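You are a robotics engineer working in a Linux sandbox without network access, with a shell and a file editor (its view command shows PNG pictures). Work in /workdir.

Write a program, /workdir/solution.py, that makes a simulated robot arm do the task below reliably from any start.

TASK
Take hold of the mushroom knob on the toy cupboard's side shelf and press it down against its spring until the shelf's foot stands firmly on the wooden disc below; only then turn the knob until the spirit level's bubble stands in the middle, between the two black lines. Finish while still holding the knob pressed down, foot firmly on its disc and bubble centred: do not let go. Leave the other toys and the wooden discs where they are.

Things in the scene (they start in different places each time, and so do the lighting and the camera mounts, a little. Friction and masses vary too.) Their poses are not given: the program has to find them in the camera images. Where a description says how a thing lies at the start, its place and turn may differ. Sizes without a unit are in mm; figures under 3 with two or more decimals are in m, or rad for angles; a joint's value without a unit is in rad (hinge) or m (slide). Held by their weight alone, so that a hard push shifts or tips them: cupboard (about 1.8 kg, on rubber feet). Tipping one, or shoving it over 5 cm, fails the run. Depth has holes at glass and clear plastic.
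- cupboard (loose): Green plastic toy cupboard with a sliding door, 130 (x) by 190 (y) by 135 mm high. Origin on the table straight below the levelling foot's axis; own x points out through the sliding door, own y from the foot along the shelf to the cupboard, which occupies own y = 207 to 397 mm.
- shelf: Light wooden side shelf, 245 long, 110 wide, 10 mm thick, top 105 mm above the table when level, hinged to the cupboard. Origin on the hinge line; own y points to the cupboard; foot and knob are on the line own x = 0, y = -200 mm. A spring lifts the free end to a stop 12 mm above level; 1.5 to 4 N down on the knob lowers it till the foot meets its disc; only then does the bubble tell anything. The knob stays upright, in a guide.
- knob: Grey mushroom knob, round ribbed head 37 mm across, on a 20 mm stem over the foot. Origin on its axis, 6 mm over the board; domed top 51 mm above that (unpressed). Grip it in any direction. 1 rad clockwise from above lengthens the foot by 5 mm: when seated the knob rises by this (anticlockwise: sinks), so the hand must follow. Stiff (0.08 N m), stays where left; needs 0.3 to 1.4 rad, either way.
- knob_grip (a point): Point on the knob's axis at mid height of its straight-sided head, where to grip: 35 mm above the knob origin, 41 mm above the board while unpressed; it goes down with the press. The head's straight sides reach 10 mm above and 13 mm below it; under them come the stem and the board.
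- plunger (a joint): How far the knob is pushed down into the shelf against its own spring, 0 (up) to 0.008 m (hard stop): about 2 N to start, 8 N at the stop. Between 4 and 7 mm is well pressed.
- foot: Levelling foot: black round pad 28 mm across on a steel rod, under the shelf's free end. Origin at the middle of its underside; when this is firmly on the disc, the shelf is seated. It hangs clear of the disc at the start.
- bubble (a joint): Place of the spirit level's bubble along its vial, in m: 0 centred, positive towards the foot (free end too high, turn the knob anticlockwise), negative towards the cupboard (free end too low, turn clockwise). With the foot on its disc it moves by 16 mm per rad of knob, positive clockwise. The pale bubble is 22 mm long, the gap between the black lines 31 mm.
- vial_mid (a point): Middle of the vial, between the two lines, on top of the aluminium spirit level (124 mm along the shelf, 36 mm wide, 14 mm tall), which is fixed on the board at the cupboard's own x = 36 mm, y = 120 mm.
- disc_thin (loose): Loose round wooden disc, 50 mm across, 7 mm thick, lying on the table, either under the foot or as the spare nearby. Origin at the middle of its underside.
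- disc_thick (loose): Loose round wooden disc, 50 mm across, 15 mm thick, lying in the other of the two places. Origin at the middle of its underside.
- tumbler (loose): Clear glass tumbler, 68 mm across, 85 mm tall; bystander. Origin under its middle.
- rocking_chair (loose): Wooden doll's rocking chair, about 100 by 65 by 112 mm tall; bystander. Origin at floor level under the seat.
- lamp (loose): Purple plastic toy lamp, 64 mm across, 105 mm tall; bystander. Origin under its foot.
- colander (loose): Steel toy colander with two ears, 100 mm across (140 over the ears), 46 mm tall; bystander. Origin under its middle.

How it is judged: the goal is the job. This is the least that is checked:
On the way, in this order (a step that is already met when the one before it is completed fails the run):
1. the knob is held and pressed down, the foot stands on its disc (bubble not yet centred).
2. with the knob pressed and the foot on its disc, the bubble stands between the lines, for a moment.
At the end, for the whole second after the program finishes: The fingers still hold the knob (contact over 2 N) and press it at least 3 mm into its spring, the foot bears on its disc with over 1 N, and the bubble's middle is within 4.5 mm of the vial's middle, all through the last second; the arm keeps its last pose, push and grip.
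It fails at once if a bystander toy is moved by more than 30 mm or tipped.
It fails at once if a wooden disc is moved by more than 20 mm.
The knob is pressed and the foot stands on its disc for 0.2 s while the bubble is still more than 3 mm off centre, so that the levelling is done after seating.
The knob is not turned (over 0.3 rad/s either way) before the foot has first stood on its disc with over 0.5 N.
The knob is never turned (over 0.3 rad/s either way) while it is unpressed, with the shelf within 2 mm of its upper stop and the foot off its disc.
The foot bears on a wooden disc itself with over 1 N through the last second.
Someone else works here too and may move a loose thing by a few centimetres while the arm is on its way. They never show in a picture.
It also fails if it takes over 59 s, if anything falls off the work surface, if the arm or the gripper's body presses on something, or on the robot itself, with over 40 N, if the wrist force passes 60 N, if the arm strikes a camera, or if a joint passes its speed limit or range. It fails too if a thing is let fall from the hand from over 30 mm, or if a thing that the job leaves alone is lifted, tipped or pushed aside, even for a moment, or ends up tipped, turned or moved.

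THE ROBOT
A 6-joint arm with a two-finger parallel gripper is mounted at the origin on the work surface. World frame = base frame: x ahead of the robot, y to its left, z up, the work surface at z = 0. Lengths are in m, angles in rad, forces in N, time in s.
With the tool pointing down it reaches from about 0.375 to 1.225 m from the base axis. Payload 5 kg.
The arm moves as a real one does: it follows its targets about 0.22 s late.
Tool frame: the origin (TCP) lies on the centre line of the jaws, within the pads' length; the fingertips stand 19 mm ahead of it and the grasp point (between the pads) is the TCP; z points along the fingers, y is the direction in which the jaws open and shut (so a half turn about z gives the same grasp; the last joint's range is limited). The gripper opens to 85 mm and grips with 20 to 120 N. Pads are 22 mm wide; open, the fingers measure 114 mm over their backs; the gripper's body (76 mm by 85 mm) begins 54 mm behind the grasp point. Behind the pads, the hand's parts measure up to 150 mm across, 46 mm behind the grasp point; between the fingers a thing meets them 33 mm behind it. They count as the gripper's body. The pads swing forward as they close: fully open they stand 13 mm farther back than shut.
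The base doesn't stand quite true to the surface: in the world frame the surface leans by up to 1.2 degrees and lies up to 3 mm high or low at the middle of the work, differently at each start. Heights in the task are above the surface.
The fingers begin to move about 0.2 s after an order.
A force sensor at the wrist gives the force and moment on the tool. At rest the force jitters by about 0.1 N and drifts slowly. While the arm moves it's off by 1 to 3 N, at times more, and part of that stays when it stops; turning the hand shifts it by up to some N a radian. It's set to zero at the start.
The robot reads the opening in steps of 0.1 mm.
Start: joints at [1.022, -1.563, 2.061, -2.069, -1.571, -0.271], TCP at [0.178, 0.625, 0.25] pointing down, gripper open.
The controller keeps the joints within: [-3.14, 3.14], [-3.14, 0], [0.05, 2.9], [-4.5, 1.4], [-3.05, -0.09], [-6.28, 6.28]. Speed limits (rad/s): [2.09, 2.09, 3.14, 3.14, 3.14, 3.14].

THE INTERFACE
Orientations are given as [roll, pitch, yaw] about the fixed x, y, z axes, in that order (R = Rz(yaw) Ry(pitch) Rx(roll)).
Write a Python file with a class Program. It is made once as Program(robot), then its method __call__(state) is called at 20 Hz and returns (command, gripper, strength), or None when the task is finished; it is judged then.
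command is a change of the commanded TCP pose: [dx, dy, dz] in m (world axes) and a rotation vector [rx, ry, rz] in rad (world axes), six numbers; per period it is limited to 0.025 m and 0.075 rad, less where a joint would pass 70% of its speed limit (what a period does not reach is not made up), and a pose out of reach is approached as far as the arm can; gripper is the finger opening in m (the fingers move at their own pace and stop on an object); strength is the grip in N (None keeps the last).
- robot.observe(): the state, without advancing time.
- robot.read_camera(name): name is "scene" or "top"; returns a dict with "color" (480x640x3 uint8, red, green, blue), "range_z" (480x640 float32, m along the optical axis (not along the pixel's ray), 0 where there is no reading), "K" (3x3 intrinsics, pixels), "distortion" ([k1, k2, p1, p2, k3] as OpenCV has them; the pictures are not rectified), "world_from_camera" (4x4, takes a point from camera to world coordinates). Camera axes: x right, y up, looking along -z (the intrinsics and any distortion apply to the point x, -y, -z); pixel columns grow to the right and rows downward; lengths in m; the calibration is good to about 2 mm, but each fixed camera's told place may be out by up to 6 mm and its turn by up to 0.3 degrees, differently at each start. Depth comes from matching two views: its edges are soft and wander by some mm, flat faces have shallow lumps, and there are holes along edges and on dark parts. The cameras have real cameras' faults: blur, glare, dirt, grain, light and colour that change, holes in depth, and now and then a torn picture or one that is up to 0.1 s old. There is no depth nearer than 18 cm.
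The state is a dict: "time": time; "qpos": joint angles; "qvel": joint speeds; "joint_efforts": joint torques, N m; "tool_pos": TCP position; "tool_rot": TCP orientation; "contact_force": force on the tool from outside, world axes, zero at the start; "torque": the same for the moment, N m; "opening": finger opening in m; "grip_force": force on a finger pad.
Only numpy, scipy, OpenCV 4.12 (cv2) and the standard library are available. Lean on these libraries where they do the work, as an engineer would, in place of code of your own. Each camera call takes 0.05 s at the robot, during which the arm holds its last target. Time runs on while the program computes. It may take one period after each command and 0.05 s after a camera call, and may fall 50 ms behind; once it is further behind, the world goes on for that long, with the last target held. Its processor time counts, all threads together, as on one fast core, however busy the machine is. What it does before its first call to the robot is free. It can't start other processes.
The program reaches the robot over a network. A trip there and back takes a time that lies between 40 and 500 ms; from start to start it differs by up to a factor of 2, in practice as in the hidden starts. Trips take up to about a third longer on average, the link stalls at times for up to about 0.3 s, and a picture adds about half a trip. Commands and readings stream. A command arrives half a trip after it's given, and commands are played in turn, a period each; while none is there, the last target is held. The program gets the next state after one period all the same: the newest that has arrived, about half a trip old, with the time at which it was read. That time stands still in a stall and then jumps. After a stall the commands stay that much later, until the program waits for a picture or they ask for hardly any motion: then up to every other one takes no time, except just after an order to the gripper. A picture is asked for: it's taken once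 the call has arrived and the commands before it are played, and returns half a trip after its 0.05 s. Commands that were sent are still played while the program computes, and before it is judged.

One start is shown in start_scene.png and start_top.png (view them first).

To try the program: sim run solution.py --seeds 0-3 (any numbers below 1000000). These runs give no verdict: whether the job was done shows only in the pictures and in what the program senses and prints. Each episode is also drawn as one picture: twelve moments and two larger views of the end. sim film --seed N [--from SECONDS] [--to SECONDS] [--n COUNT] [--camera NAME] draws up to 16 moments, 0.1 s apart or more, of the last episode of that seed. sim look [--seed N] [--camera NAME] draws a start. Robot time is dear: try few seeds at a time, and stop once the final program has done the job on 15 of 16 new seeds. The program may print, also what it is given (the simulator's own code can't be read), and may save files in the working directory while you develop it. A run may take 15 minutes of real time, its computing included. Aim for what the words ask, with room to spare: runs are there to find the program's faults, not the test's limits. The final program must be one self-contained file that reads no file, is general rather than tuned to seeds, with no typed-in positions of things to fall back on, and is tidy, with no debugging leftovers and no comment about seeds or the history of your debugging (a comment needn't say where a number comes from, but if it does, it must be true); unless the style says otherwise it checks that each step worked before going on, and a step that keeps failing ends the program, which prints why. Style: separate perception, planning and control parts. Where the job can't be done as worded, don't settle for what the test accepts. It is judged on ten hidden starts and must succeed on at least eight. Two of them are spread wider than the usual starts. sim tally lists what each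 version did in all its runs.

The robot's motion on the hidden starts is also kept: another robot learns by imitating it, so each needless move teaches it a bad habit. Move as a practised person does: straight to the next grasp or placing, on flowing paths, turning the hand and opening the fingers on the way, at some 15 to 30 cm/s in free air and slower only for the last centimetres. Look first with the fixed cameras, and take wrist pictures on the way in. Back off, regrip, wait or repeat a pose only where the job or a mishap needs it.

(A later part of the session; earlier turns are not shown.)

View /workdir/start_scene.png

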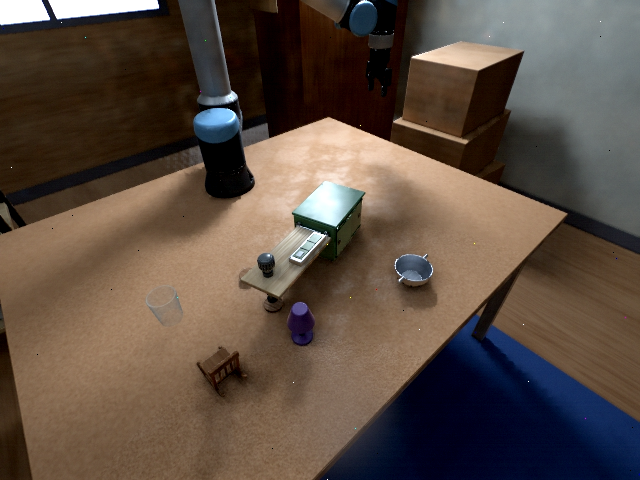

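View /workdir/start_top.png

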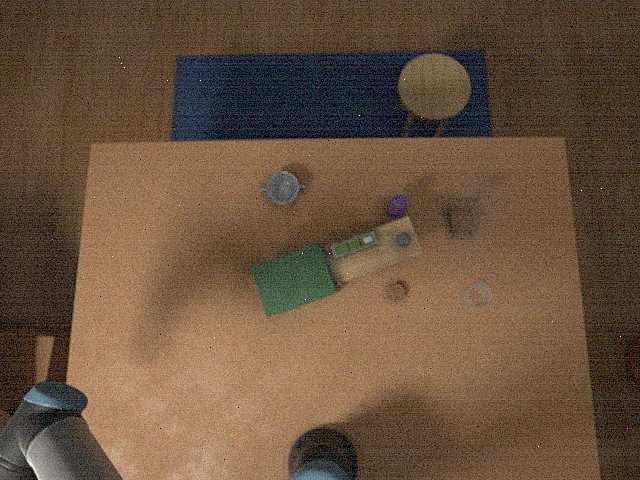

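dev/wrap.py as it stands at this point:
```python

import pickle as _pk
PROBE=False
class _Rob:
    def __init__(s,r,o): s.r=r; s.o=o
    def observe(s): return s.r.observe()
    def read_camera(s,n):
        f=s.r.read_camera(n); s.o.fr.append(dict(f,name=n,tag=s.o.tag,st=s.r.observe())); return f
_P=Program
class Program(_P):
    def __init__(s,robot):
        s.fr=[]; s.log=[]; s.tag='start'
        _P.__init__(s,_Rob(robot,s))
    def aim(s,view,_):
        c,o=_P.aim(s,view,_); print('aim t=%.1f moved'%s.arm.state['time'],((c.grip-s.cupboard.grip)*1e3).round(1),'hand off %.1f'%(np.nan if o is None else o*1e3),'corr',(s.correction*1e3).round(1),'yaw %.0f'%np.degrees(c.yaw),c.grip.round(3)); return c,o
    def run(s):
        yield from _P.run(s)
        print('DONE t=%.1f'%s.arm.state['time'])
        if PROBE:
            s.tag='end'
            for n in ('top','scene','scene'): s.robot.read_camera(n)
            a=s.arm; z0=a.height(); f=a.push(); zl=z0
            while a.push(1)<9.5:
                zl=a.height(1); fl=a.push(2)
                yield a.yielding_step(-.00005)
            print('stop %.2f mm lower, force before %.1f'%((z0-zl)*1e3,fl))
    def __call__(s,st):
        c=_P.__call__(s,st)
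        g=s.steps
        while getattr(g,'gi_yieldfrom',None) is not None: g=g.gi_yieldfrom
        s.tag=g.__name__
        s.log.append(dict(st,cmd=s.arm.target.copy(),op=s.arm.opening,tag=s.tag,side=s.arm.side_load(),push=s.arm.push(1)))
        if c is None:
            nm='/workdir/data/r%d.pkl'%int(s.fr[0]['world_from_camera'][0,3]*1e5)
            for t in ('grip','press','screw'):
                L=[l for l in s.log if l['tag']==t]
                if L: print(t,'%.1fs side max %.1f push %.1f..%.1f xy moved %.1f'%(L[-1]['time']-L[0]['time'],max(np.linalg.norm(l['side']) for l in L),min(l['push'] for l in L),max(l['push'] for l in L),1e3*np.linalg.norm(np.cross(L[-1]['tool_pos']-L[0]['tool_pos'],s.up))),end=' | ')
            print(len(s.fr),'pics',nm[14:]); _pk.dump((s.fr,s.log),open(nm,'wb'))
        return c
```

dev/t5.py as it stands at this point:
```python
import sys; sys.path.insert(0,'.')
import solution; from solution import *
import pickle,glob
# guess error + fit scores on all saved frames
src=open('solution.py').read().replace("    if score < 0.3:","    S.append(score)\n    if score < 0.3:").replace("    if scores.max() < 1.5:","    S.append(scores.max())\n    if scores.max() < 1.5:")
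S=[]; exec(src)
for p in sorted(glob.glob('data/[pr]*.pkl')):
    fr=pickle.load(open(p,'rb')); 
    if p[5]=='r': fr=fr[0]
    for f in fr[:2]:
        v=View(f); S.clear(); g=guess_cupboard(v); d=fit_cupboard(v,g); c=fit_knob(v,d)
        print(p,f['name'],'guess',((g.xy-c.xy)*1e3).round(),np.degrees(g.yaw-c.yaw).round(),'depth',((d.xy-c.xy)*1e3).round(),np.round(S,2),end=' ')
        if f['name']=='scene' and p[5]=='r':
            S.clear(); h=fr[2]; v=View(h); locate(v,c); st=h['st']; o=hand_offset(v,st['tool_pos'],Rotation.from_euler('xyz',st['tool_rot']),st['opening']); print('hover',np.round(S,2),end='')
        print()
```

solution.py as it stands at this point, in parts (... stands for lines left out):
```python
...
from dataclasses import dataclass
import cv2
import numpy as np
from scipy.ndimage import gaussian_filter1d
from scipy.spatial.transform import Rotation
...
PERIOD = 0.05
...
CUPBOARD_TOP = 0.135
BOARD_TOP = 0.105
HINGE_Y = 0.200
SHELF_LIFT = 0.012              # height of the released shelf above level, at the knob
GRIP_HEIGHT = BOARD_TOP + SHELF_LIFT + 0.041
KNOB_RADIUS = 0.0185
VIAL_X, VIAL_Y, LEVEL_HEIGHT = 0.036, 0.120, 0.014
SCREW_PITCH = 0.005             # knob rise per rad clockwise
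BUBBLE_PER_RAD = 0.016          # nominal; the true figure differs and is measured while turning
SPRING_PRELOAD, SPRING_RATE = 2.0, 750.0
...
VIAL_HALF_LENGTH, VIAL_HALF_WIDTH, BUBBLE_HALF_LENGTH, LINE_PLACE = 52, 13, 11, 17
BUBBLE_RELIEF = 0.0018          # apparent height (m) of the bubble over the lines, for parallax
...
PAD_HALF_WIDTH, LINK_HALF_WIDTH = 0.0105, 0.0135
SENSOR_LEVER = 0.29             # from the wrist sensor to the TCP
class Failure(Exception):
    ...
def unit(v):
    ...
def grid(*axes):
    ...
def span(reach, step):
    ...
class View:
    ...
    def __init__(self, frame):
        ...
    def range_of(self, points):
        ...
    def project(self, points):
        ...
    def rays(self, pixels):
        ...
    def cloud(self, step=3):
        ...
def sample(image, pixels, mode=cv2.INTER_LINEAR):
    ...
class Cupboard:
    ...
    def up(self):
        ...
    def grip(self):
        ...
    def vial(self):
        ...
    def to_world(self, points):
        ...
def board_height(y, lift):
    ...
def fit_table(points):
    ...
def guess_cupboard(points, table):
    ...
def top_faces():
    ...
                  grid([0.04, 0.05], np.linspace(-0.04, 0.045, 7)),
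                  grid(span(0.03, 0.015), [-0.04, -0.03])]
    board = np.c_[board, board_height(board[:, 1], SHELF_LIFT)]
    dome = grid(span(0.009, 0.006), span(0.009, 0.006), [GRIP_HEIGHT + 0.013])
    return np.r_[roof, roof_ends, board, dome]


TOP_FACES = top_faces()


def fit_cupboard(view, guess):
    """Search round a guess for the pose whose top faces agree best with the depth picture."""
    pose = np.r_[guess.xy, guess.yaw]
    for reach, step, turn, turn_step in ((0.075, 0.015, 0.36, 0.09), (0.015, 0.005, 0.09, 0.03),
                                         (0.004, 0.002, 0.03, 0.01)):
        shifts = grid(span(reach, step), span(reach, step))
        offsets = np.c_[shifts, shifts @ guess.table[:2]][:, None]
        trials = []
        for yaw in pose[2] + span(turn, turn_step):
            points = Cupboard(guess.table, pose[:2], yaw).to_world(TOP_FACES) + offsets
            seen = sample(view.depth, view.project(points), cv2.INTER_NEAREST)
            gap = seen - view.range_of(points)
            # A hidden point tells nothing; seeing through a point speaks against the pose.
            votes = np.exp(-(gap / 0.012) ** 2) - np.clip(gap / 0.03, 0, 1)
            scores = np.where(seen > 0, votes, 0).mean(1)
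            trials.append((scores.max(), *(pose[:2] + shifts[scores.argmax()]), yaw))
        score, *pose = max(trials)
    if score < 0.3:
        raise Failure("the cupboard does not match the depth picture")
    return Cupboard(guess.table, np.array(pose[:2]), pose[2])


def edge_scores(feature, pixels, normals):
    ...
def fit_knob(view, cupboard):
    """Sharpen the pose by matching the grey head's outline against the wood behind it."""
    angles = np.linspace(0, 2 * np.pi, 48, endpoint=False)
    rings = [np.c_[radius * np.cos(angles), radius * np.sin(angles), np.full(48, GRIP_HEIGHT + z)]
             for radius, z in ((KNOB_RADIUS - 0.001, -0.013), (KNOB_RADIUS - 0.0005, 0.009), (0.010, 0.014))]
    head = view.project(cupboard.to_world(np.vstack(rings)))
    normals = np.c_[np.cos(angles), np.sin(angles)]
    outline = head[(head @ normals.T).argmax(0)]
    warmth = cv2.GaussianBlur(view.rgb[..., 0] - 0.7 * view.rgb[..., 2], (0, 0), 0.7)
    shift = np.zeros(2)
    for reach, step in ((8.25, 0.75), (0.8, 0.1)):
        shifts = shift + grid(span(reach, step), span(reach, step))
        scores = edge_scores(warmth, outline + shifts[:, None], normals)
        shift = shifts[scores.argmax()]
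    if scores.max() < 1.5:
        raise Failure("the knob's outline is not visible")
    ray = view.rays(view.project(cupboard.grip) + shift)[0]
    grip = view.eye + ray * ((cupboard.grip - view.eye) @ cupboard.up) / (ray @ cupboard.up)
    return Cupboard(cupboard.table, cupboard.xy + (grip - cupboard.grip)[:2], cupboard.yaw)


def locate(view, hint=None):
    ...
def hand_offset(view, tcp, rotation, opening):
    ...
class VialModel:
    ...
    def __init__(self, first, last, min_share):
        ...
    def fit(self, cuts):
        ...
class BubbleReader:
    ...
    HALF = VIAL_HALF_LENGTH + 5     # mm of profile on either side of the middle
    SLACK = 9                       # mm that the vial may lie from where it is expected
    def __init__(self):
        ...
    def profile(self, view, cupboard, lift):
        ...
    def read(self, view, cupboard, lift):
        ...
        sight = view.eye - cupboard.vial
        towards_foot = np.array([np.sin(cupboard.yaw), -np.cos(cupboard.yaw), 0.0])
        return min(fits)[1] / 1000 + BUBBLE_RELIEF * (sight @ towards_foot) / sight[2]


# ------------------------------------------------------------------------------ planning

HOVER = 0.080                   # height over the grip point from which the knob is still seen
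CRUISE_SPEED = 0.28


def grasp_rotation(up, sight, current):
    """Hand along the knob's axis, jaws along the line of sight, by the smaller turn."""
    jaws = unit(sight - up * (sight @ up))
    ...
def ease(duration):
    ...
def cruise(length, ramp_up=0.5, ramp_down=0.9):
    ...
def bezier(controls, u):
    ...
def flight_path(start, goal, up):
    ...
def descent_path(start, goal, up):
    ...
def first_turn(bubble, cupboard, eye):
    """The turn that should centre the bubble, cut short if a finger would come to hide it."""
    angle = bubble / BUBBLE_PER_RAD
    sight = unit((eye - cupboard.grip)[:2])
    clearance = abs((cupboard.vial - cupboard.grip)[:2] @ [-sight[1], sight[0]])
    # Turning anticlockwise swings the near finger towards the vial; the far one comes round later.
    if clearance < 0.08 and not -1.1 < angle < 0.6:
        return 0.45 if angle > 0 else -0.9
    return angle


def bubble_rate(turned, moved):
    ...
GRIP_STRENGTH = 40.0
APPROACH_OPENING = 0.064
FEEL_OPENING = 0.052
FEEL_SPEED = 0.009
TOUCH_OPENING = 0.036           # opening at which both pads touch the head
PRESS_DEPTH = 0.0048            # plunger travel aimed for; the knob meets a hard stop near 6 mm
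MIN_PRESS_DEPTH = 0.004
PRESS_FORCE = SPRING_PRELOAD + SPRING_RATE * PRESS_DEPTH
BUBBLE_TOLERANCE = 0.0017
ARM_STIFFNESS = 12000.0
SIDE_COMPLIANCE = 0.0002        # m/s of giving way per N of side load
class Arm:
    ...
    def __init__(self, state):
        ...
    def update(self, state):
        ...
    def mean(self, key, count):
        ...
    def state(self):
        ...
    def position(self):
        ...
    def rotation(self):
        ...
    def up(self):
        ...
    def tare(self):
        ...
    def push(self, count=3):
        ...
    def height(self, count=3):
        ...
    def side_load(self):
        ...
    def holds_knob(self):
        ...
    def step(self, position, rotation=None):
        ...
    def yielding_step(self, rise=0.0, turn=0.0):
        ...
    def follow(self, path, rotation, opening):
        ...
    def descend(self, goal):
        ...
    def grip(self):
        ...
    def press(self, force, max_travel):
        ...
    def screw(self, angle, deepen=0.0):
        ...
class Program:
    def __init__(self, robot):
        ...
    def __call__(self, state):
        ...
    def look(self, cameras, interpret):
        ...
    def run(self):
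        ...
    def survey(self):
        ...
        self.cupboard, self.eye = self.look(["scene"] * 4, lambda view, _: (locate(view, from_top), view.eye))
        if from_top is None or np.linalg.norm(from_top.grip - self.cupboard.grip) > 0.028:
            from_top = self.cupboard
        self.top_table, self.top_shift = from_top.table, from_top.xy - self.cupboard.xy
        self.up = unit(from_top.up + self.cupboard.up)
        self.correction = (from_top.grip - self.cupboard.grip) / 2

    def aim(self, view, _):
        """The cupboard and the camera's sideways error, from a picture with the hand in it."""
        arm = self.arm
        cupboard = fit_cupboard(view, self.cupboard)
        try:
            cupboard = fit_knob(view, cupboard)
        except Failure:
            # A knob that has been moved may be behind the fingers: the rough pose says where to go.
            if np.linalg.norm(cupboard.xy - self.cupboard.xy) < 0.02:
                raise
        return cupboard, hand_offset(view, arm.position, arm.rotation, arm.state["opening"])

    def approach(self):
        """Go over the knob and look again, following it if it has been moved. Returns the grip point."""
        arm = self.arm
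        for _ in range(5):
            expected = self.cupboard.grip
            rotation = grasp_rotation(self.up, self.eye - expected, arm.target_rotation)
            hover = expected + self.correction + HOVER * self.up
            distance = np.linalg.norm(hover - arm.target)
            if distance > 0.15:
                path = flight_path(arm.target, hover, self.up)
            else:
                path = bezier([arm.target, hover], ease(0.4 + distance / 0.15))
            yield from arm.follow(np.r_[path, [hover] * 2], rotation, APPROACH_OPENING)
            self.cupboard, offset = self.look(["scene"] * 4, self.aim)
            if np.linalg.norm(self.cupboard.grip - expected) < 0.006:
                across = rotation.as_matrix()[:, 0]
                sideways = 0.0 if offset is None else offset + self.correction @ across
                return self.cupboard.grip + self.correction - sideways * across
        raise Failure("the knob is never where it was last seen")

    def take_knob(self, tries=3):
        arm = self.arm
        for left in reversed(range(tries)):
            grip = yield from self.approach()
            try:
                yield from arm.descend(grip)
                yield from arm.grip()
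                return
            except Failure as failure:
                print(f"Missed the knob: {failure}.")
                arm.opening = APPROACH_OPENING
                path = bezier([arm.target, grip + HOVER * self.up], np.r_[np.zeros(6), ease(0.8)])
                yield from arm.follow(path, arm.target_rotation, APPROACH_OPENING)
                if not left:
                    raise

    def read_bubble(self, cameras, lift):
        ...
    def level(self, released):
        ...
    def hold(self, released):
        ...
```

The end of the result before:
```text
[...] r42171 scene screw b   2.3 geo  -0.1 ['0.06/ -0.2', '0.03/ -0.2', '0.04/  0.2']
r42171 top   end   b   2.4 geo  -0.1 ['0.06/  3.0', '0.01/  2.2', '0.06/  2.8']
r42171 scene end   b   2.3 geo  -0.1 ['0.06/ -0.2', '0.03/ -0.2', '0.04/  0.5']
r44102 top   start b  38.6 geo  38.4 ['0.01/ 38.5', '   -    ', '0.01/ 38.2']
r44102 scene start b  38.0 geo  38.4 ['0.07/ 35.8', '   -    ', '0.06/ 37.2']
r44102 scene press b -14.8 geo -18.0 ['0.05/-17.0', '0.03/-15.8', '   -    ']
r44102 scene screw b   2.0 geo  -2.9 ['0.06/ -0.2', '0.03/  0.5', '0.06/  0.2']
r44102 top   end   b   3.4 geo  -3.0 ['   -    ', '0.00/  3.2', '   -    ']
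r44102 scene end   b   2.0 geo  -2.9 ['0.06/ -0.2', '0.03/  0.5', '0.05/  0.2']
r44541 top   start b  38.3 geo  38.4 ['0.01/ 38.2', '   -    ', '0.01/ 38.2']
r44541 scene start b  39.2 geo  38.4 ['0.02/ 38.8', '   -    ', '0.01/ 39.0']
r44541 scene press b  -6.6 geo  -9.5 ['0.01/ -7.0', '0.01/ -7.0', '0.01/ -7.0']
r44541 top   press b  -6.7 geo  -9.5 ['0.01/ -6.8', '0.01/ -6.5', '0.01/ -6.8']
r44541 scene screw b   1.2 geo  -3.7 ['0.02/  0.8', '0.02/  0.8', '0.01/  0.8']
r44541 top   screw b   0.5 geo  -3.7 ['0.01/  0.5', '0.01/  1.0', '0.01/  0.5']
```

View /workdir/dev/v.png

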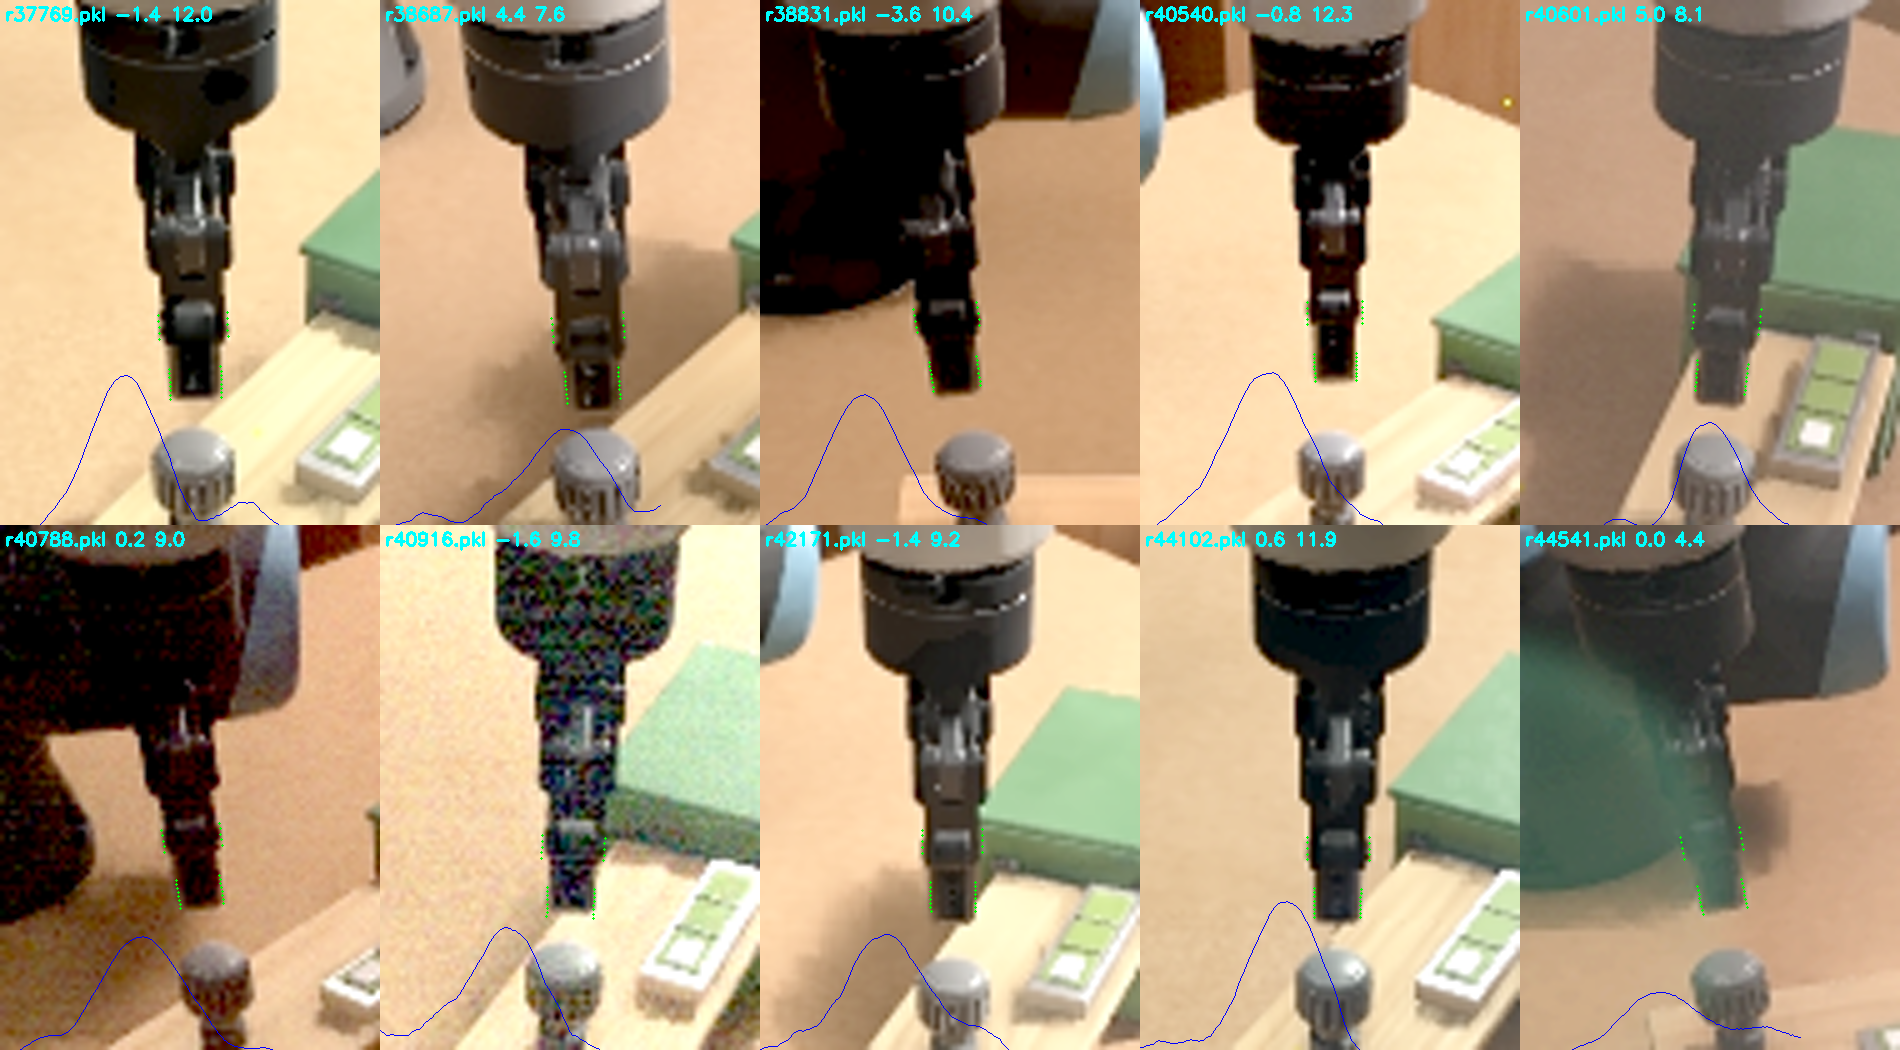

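```bash
cd /workdir; sed -i 's|    angle = bubble / BUBBLE_PER_RAD$|    angle = np.clip(bubble / BUBBLE_PER_RAD, -1.4, 1.4)|' solution.py
cat solution.py dev/wrap.py > dev/w.py; sim run dev/w.py --seeds 16; sim run dev/w.py --seeds 34
cp dev/w.py dev/w2.py; cat >> dev/w2.py <<'E'
_sv=Program.survey
def sv(s):
    _sv(s); c=s.cupboard; s.cupboard=Cupboard(c.table,c.xy+.04*unit((s.eye-c.grip)[:2]),c.yaw+.1)
Program.survey=sv
_g=Arm.grip; N=[0]
def g(s):
    N[0]+=1
    if N[0]==1: raise Failure('faked')
    yield from _g(s)
Arm.grip=g
E
sim run dev/w2.py --seeds 40
```

```text
seed 16: ran (15.27 s, 0.28 s of it while the program computed)
  peaks (forces smoothed over 0.04 s; joint_speed as a share of its limit): {'wrist_N': 5.66, 'joint_speed': 0.22}
  printed:
    aim t=4.3 moved [-0.1  0.3 -0. ] hand off 5.0 corr [-3.5 -3.3  1.5] yaw 28 [0.717 0.022 0.159]
    Seated, with the bubble at +20.1 mm.
    Turned +0.45 rad: bubble seen at +12.4 mm.
    Turned +1.18 rad: bubble seen at +1.5 mm.
    Done: holding the knob down with 5.6 N.
    DONE t=13.9
    grip 2.2s side max 0.5 push -0.3..1.1 xy moved 0.1 | press 1.6s side max 1.0 push 1.0..5.5 xy moved 0.3 | screw 4.0s side max 2.1 push 4.7..6.7 xy moved 0.5 | 7 pics r40601.pkl
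seed 16 drawn, picture: /workdir/pics/film_18_16.png
1 run
seed 34: ran (15.27 s, 0.11 s of it while the program computed)
  peaks (forces smoothed over 0.04 s; joint_speed as a share of its limit): {'wrist_N': 5.89, 'joint_speed': 0.33}
  printed:
    aim t=4.2 moved [ 2.4 -1.5 -0. ] hand off 0.2 corr [-0.2 -1.7 -3.6] yaw 11 [ 0.443 -0.067  0.16 ]
    Seated, with the bubble at -7.3 mm.
    Turned -0.46 rad: bubble seen at +2.7 mm.
    Turned -0.33 rad: bubble seen at +0.2 mm.
    Done: holding the knob down with 5.5 N.
    DONE t=13.8
    grip 2.1s side max 2.2 push -0.3..1.4 xy moved 2.2 | press 2.8s side max 1.7 push 1.4..5.6 xy moved 0.4 | screw 3.1s side max 1.6 push 4.5..6.2 xy moved 0.4 | 6 pics r40788.pkl
seed 34 drawn, picture: /workdir/pics/film_19_34.png
1 run
seed 40: stopped at 6.63 s: the force at the wrist passed 60 N (6.63 s, 0.17 s of it while the program computed)
  peaks (forces smoothed over 0.04 s; joint_speed as a share of its limit): {'wrist_N': 60.59, 'joint_speed': 0.3}
  printed:
    aim t=4.5 moved [-9.5  4.4  0.1] hand off 4.4 corr [-3.3 -4.2 -4. ] yaw -18 [ 0.466 -0.122  0.165]
    aim t=5.2 moved [ 0.6 -0.2 -0. ] hand off 5.6 corr [-3.3 -4.2 -4. ] yaw -20 [ 0.467 -0.122  0.165]
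    Missed the knob: faked.
seed 40 drawn, picture: /workdir/pics/film_20_40.png
1 run
```

View /workdir/pics/film_20_40.png

View /workdir/pics/film_18_16.png

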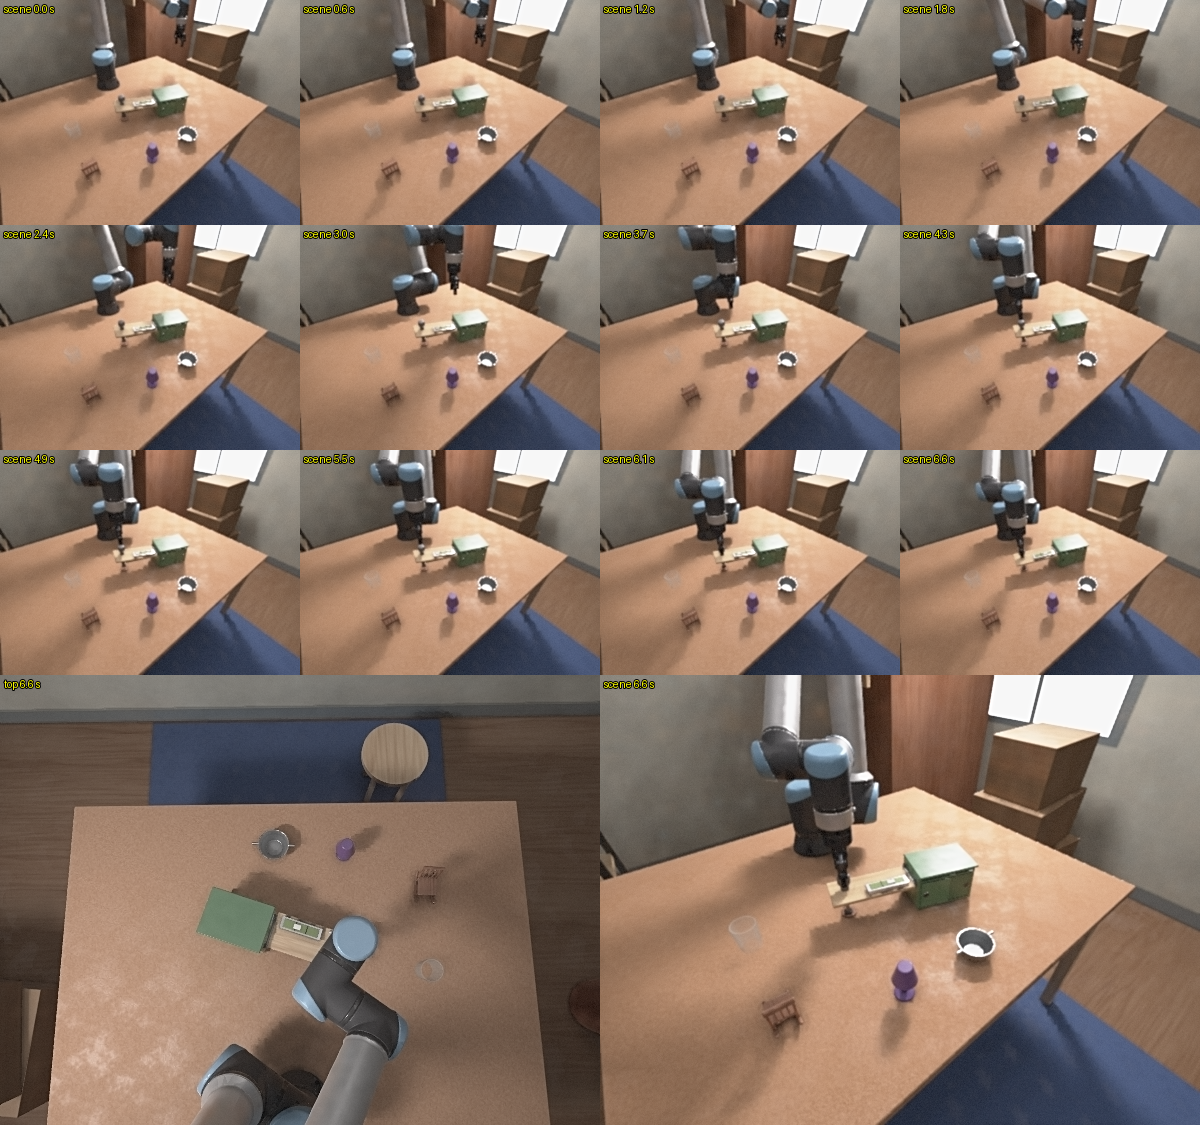

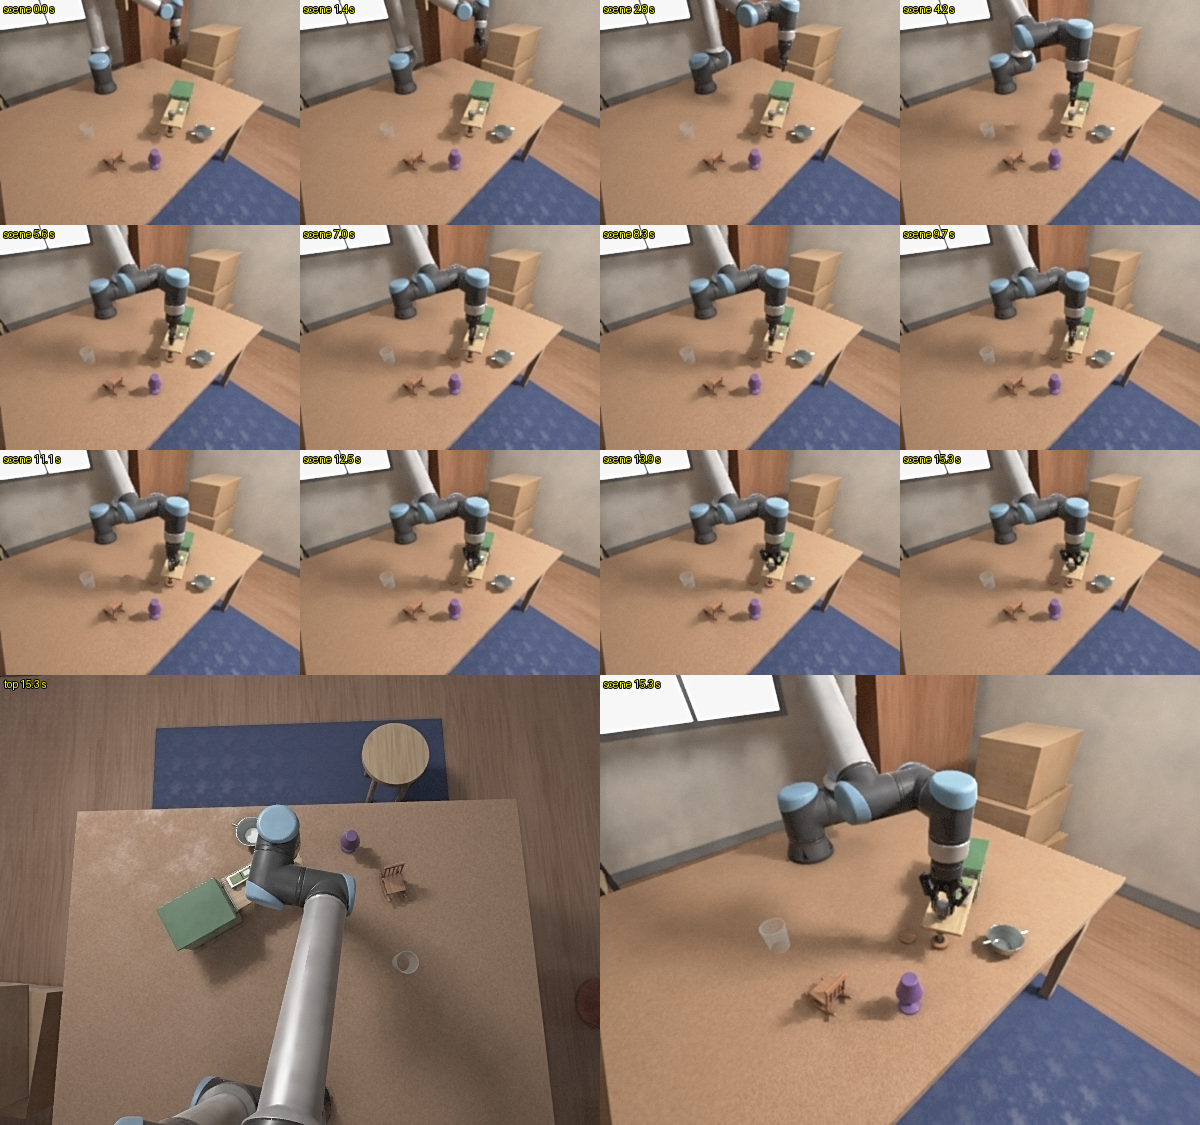

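```bash
cd /workdir; cat > dev/t8.py <<'E'
import sys; sys.path.insert(0,'.')
from solution import *
import pickle
for p in sys.argv[1:]:
  fr,log=pickle.load(open(p,'rb')); t=locate(View(fr[0])); v=View(fr[1]); k=locate(v,t); d0=fit_cupboard(v,Cupboard(k.table,t.xy,t.yaw))
  h=View([f for f in fr if f['tag']=='follow'][-1]); s=unit((v.eye-k.grip)[:2]); M=np.array([s,[-s[1],s[0]]])*1e3
  rng=np.random.default_rng(0)
  print(p,'bias',(M@(d0.xy-k.xy)).round(),[(M@(fit_cupboard(h,Cupboard(k.table,k.xy+rng.uniform(-.04,.04,2)*(i>0),k.yaw+rng.uniform(-.2,.2)*(i>0))).xy-d0.xy)).round().tolist() for i in range(6)])
E
python3 dev/t8.py data/r*.pkl
```

```text
data/r37769.pkl bias [ 7. -0.] [[-0.0, 4.0], [2.0, 6.0], [-0.0, 4.0], [0.0, 4.0], [-0.0, 2.0], [1.0, 5.0]]
data/r38687.pkl bias [12.  2.] [[-1.0, -1.0], [-2.0, -1.0], [-3.0, 2.0], [-1.0, -1.0], [-1.0, 0.0], [-2.0, 2.0]]
data/r38831.pkl bias [ 8. -2.] [[5.0, -2.0], [3.0, -1.0], [1.0, -1.0], [1.0, 1.0], [0.0, -0.0], [1.0, -0.0]]
data/r40540.pkl bias [11. -0.] [[-3.0, 0.0], [-2.0, 7.0], [-1.0, 6.0], [-4.0, 0.0], [-2.0, 5.0], [-1.0, 7.0]]
data/r40601.pkl bias [ 9. -1.] [[-3.0, -0.0], [-6.0, 4.0], [-4.0, 1.0], [-6.0, 4.0], [-3.0, 2.0], [-4.0, 2.0]]
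data/r40788.pkl bias [11. -2.] [[-5.0, 2.0], [1.0, 0.0], [-6.0, 1.0], [-2.0, 5.0], [-4.0, -1.0], [1.0, 0.0]]
data/r40916.pkl bias [5. 2.] [[3.0, 2.0], [4.0, 3.0], [4.0, -3.0], [4.0, 3.0], [7.0, -1.0], [3.0, 3.0]]
data/r42171.pkl bias [ 6. -3.] [[-1.0, 5.0], [-1.0, 10.0], [1.0, 7.0], [-1.0, 4.0], [-1.0, 5.0], [1.0, 8.0]]
data/r44102.pkl bias [ 7. -1.] [[0.0, 6.0], [3.0, 6.0], [5.0, 6.0], [-0.0, 6.0], [4.0, 5.0], [3.0, 6.0]]
data/r44541.pkl bias [13.  3.] [[1.0, -2.0], [0.0, -2.0], [-0.0, -1.0], [0.0, -1.0], [-0.0, -3.0], [2.0, -2.0]]
```

```bash
cd /workdir; python3 - <<'E'
s=open('solution.py').read()
def rep(a,b):
    global s
    assert s.count(a)==1,a
    s=s.replace(a,b)
def between(a,b,new):
    global s
    i=s.index(a); j=s.index(b,i) if b else len(s); s=s[:i]+new+s[j:]
rep('''    return Cupboard(guess.table, np.array(pose[:2]), pose[2])
''','''    # Seen aslant, the soft depth edges draw the fit towards the camera.
    drawn = DEPTH_PULL * unit(view.eye - guess.grip)[:2]
    return Cupboard(guess.table, pose[:2] - drawn, pose[2])
''')
rep("TOP_FACES = top_faces()\n","TOP_FACES = top_faces()\nDEPTH_PULL = 0.011\nDEPTH_TOLERANCE = 0.015         # how far the depth fit may be from the true place\n")
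rep("((8.25, 0.75), (0.8, 0.1))","((6, 0.75), (0.8, 0.1))")
rep('''    return Cupboard(cupboard.table, cupboard.xy + (grip - cupboard.grip)[:2], cupboard.yaw)
''','''    if np.linalg.norm(grip - cupboard.grip) > DEPTH_TOLERANCE:
        raise Failure("the knob's outline is not where the depth picture puts it")
    return Cupboard(cupboard.table, cupboard.xy + (grip - cupboard.grip)[:2], cupboard.yaw)
''')
between("    def aim","    def take_knob",'''    def aim(self, view, _):
        """Update the cupboard's pose from a picture with the hand over the knob.

        Returns the grip point, or None if the knob has been moved: it may then be behind a
        finger, so its outline is not trusted until the hand has followed.
        """
        arm = self.arm
        rough = fit_cupboard(view, self.cupboard)
        if np.linalg.norm(rough.xy - self.cupboard.xy) > DEPTH_TOLERANCE:
            self.cupboard = rough
            return None
        self.cupboard = fit_knob(view, rough)
        grip = self.cupboard.grip + self.correction
        offset = hand_offset(view, arm.position, arm.rotation, arm.state["opening"])
        if offset is None:
            return grip
        across = arm.rotation.as_matrix()[:, 0]
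        return grip - across * (offset + self.correction @ across)

    def approach(self):
        """Go over the knob and look again, following it if it has been moved. Returns the grip point."""
        arm = self.arm
        for _ in range(5):
            rotation = grasp_rotation(self.up, self.eye - self.cupboard.grip, arm.target_rotation)
            hover = self.cupboard.grip + self.correction + HOVER * self.up
            distance = np.linalg.norm(hover - arm.target)
            if distance > 0.15:
                path = flight_path(arm.target, hover, self.up)
            else:
                path = bezier([arm.target, hover], ease(0.4 + distance / 0.15))
            yield from arm.follow(np.r_[path, [hover] * 2], rotation, APPROACH_OPENING)
            grip = self.look(["scene"] * 5, self.aim)
            if grip is not None:
                return grip
        raise Failure("the knob is never where it was last seen")

''')
rep("HOVER = 0.080 ","HOVER = 0.085 ")
open('solution.py','w').write(s)
w=open('dev/wrap.py').read()
i=w.index("    def aim"); j=w.index("    def run")
w=w[:i]+'''    def aim(s,view,_):
        o=s.cupboard; g=_P.aim(s,view,_); c=s.cupboard; print('aim t=%.1f moved'%s.arm.state['time'],((c.grip-o.grip)*1e3).round(1),None if g is None else ((g-c.grip)*1e3).round(1),'corr',(s.correction*1e3).round(1),'yaw %.0f'%np.degrees(c.yaw),c.grip.round(3)); return g
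'''+w[j:]
open('dev/wrap.py','w').write(w)
E
cat > dev/t9.py <<'E'
import sys; sys.path.insert(0,'.')
from solution import *
import pickle,glob
for p in sorted(glob.glob('data/[pr]*.pkl')):
  fr=pickle.load(open(p,'rb')); fr=fr if p[5]=='p' else fr[0][:3]
  t=locate(View(fr[0])); o=[]
  for f in fr:
    v=View(f); k=locate(v,t); d=fit_cupboard(v,Cupboard(k.table,t.xy,t.yaw)); o.append('%s %.0f'%(f['name'][0],np.linalg.norm(d.xy-k.xy)*1e3))
  print(p,o)
E
python3 dev/t9.py
cat solution.py dev/wrap.py > dev/w.py;  cp dev/w.py dev/w2.py; cat >> dev/w2.py <<'E'
_sv=Program.survey
def sv(s):
    _sv(s); c=s.cupboard; s.cupboard=Cupboard(c.table,c.xy+SH*unit((s.eye-c.grip)[:2]),c.yaw+.1)
Program.survey=sv
_g=Arm.grip; N=[0]
def g(s):
    N[0]+=1
    if N[0]==1 and SH>.03: raise Failure('faked')
    yield from _g(s)
Arm.grip=g
SH=.04
E
sim run dev/w2.py --seeds 40; echo SH=.017 >> dev/w2.py;  sim run dev/w2.py --seeds 41
```

```text
data/p0_897.pkl ['t 2', 's 4', 't 4', 's 2', 't 2', 's 4']
data/p1_893.pkl ['t 6', 's 2', 't 3', 's 3', 't 2', 's 1']
data/p2_890.pkl ['t 5', 's 6', 't 6', 's 2', 't 6', 's 2']
data/p3_895.pkl ['t 4', 's 1', 't 4', 's 2', 't 4', 's 2']
data/r37769.pkl ['t 5', 's 3', 's 3']
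data/r38687.pkl ['t 6', 's 4', 's 2']
data/r38831.pkl ['t 2', 's 2', 's 5']
data/r40540.pkl ['t 3', 's 1', 's 6']
data/r40601.pkl ['t 3', 's 2', 's 2']
data/r40788.pkl ['t 3', 's 3', 's 1']
data/r40916.pkl ['t 5', 's 6', 's 2']
data/r42171.pkl ['t 4', 's 4', 's 7']
data/r44102.pkl ['t 7', 's 2', 's 6']
data/r44541.pkl ['t 4', 's 5', 's 5']
seed 40: ran (20.18 s, 0.07 s of it while the program computed)
  peaks (forces smoothed over 0.04 s; joint_speed as a share of its limit): {'wrist_N': 6.18, 'joint_speed': 0.3}
  printed:
    aim t=4.3 moved [-35.1  15.9   0.4] None corr [-3.4 -4.5 -4. ] yaw -20 [ 0.441 -0.11   0.165]
    aim t=5.3 moved [ 1.6 -0.7 -0. ] [-3.2 -4.  -4. ] corr [-3.4 -4.5 -4. ] yaw -20 [ 0.442 -0.111  0.165]
    Missed the knob: faked.
    aim t=8.4 moved [-0.4 -0.   0. ] [-3.4 -4.4 -4. ] corr [-3.4 -4.5 -4. ] yaw -20 [ 0.442 -0.111  0.165]
    Seated, with the bubble at -14.1 mm.
    Turned -0.88 rad: bubble seen at +4.7 mm.
    Turned -0.66 rad: bubble seen at -0.3 mm.
    Done: holding the knob down with 5.5 N.
    DONE t=18.8
    grip 2.2s side max 2.4 push -0.3..0.8 xy moved 1.5 | press 2.8s side max 2.2 push 1.2..5.3 xy moved 0.6 | screw 3.8s side max 2.2 push 4.5..6.3 xy moved 0.7 | 8 pics r42683.pkl
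seed 40 drawn, picture: /workdir/pics/film_21_40.png
1 run
seed 41: ran (15.86 s, 0.09 s of it while the program computed)
  peaks (forces smoothed over 0.04 s; joint_speed as a share of its limit): {'wrist_N': 5.79, 'joint_speed': 0.24}
  printed:
    aim t=4.0 moved [-15.9  18.4  -0.4] None corr [-4.7  4.1 -4.7] yaw 43 [0.595 0.056 0.169]
    aim t=4.9 moved [ 4.3 -5.8  0.1] [-6.3  2.6 -4.6] corr [-4.7  4.1 -4.7] yaw 43 [0.599 0.05  0.169]
    Seated, with the bubble at -12.4 mm.
    Turned -0.78 rad: bubble hidden, reckoned at +0.0 mm.
    Done: holding the knob down with 5.5 N.
    DONE t=14.4
    grip 2.4s side max 5.1 push -0.2..1.8 xy moved 1.2 | press 3.0s side max 1.2 push 1.6..5.5 xy moved 0.4 | screw 2.3s side max 1.2 push 4.6..6.1 xy moved 0.1 | 8 pics r38515.pkl
seed 41 drawn, picture: /workdir/pics/film_22_41.png
1 run
```

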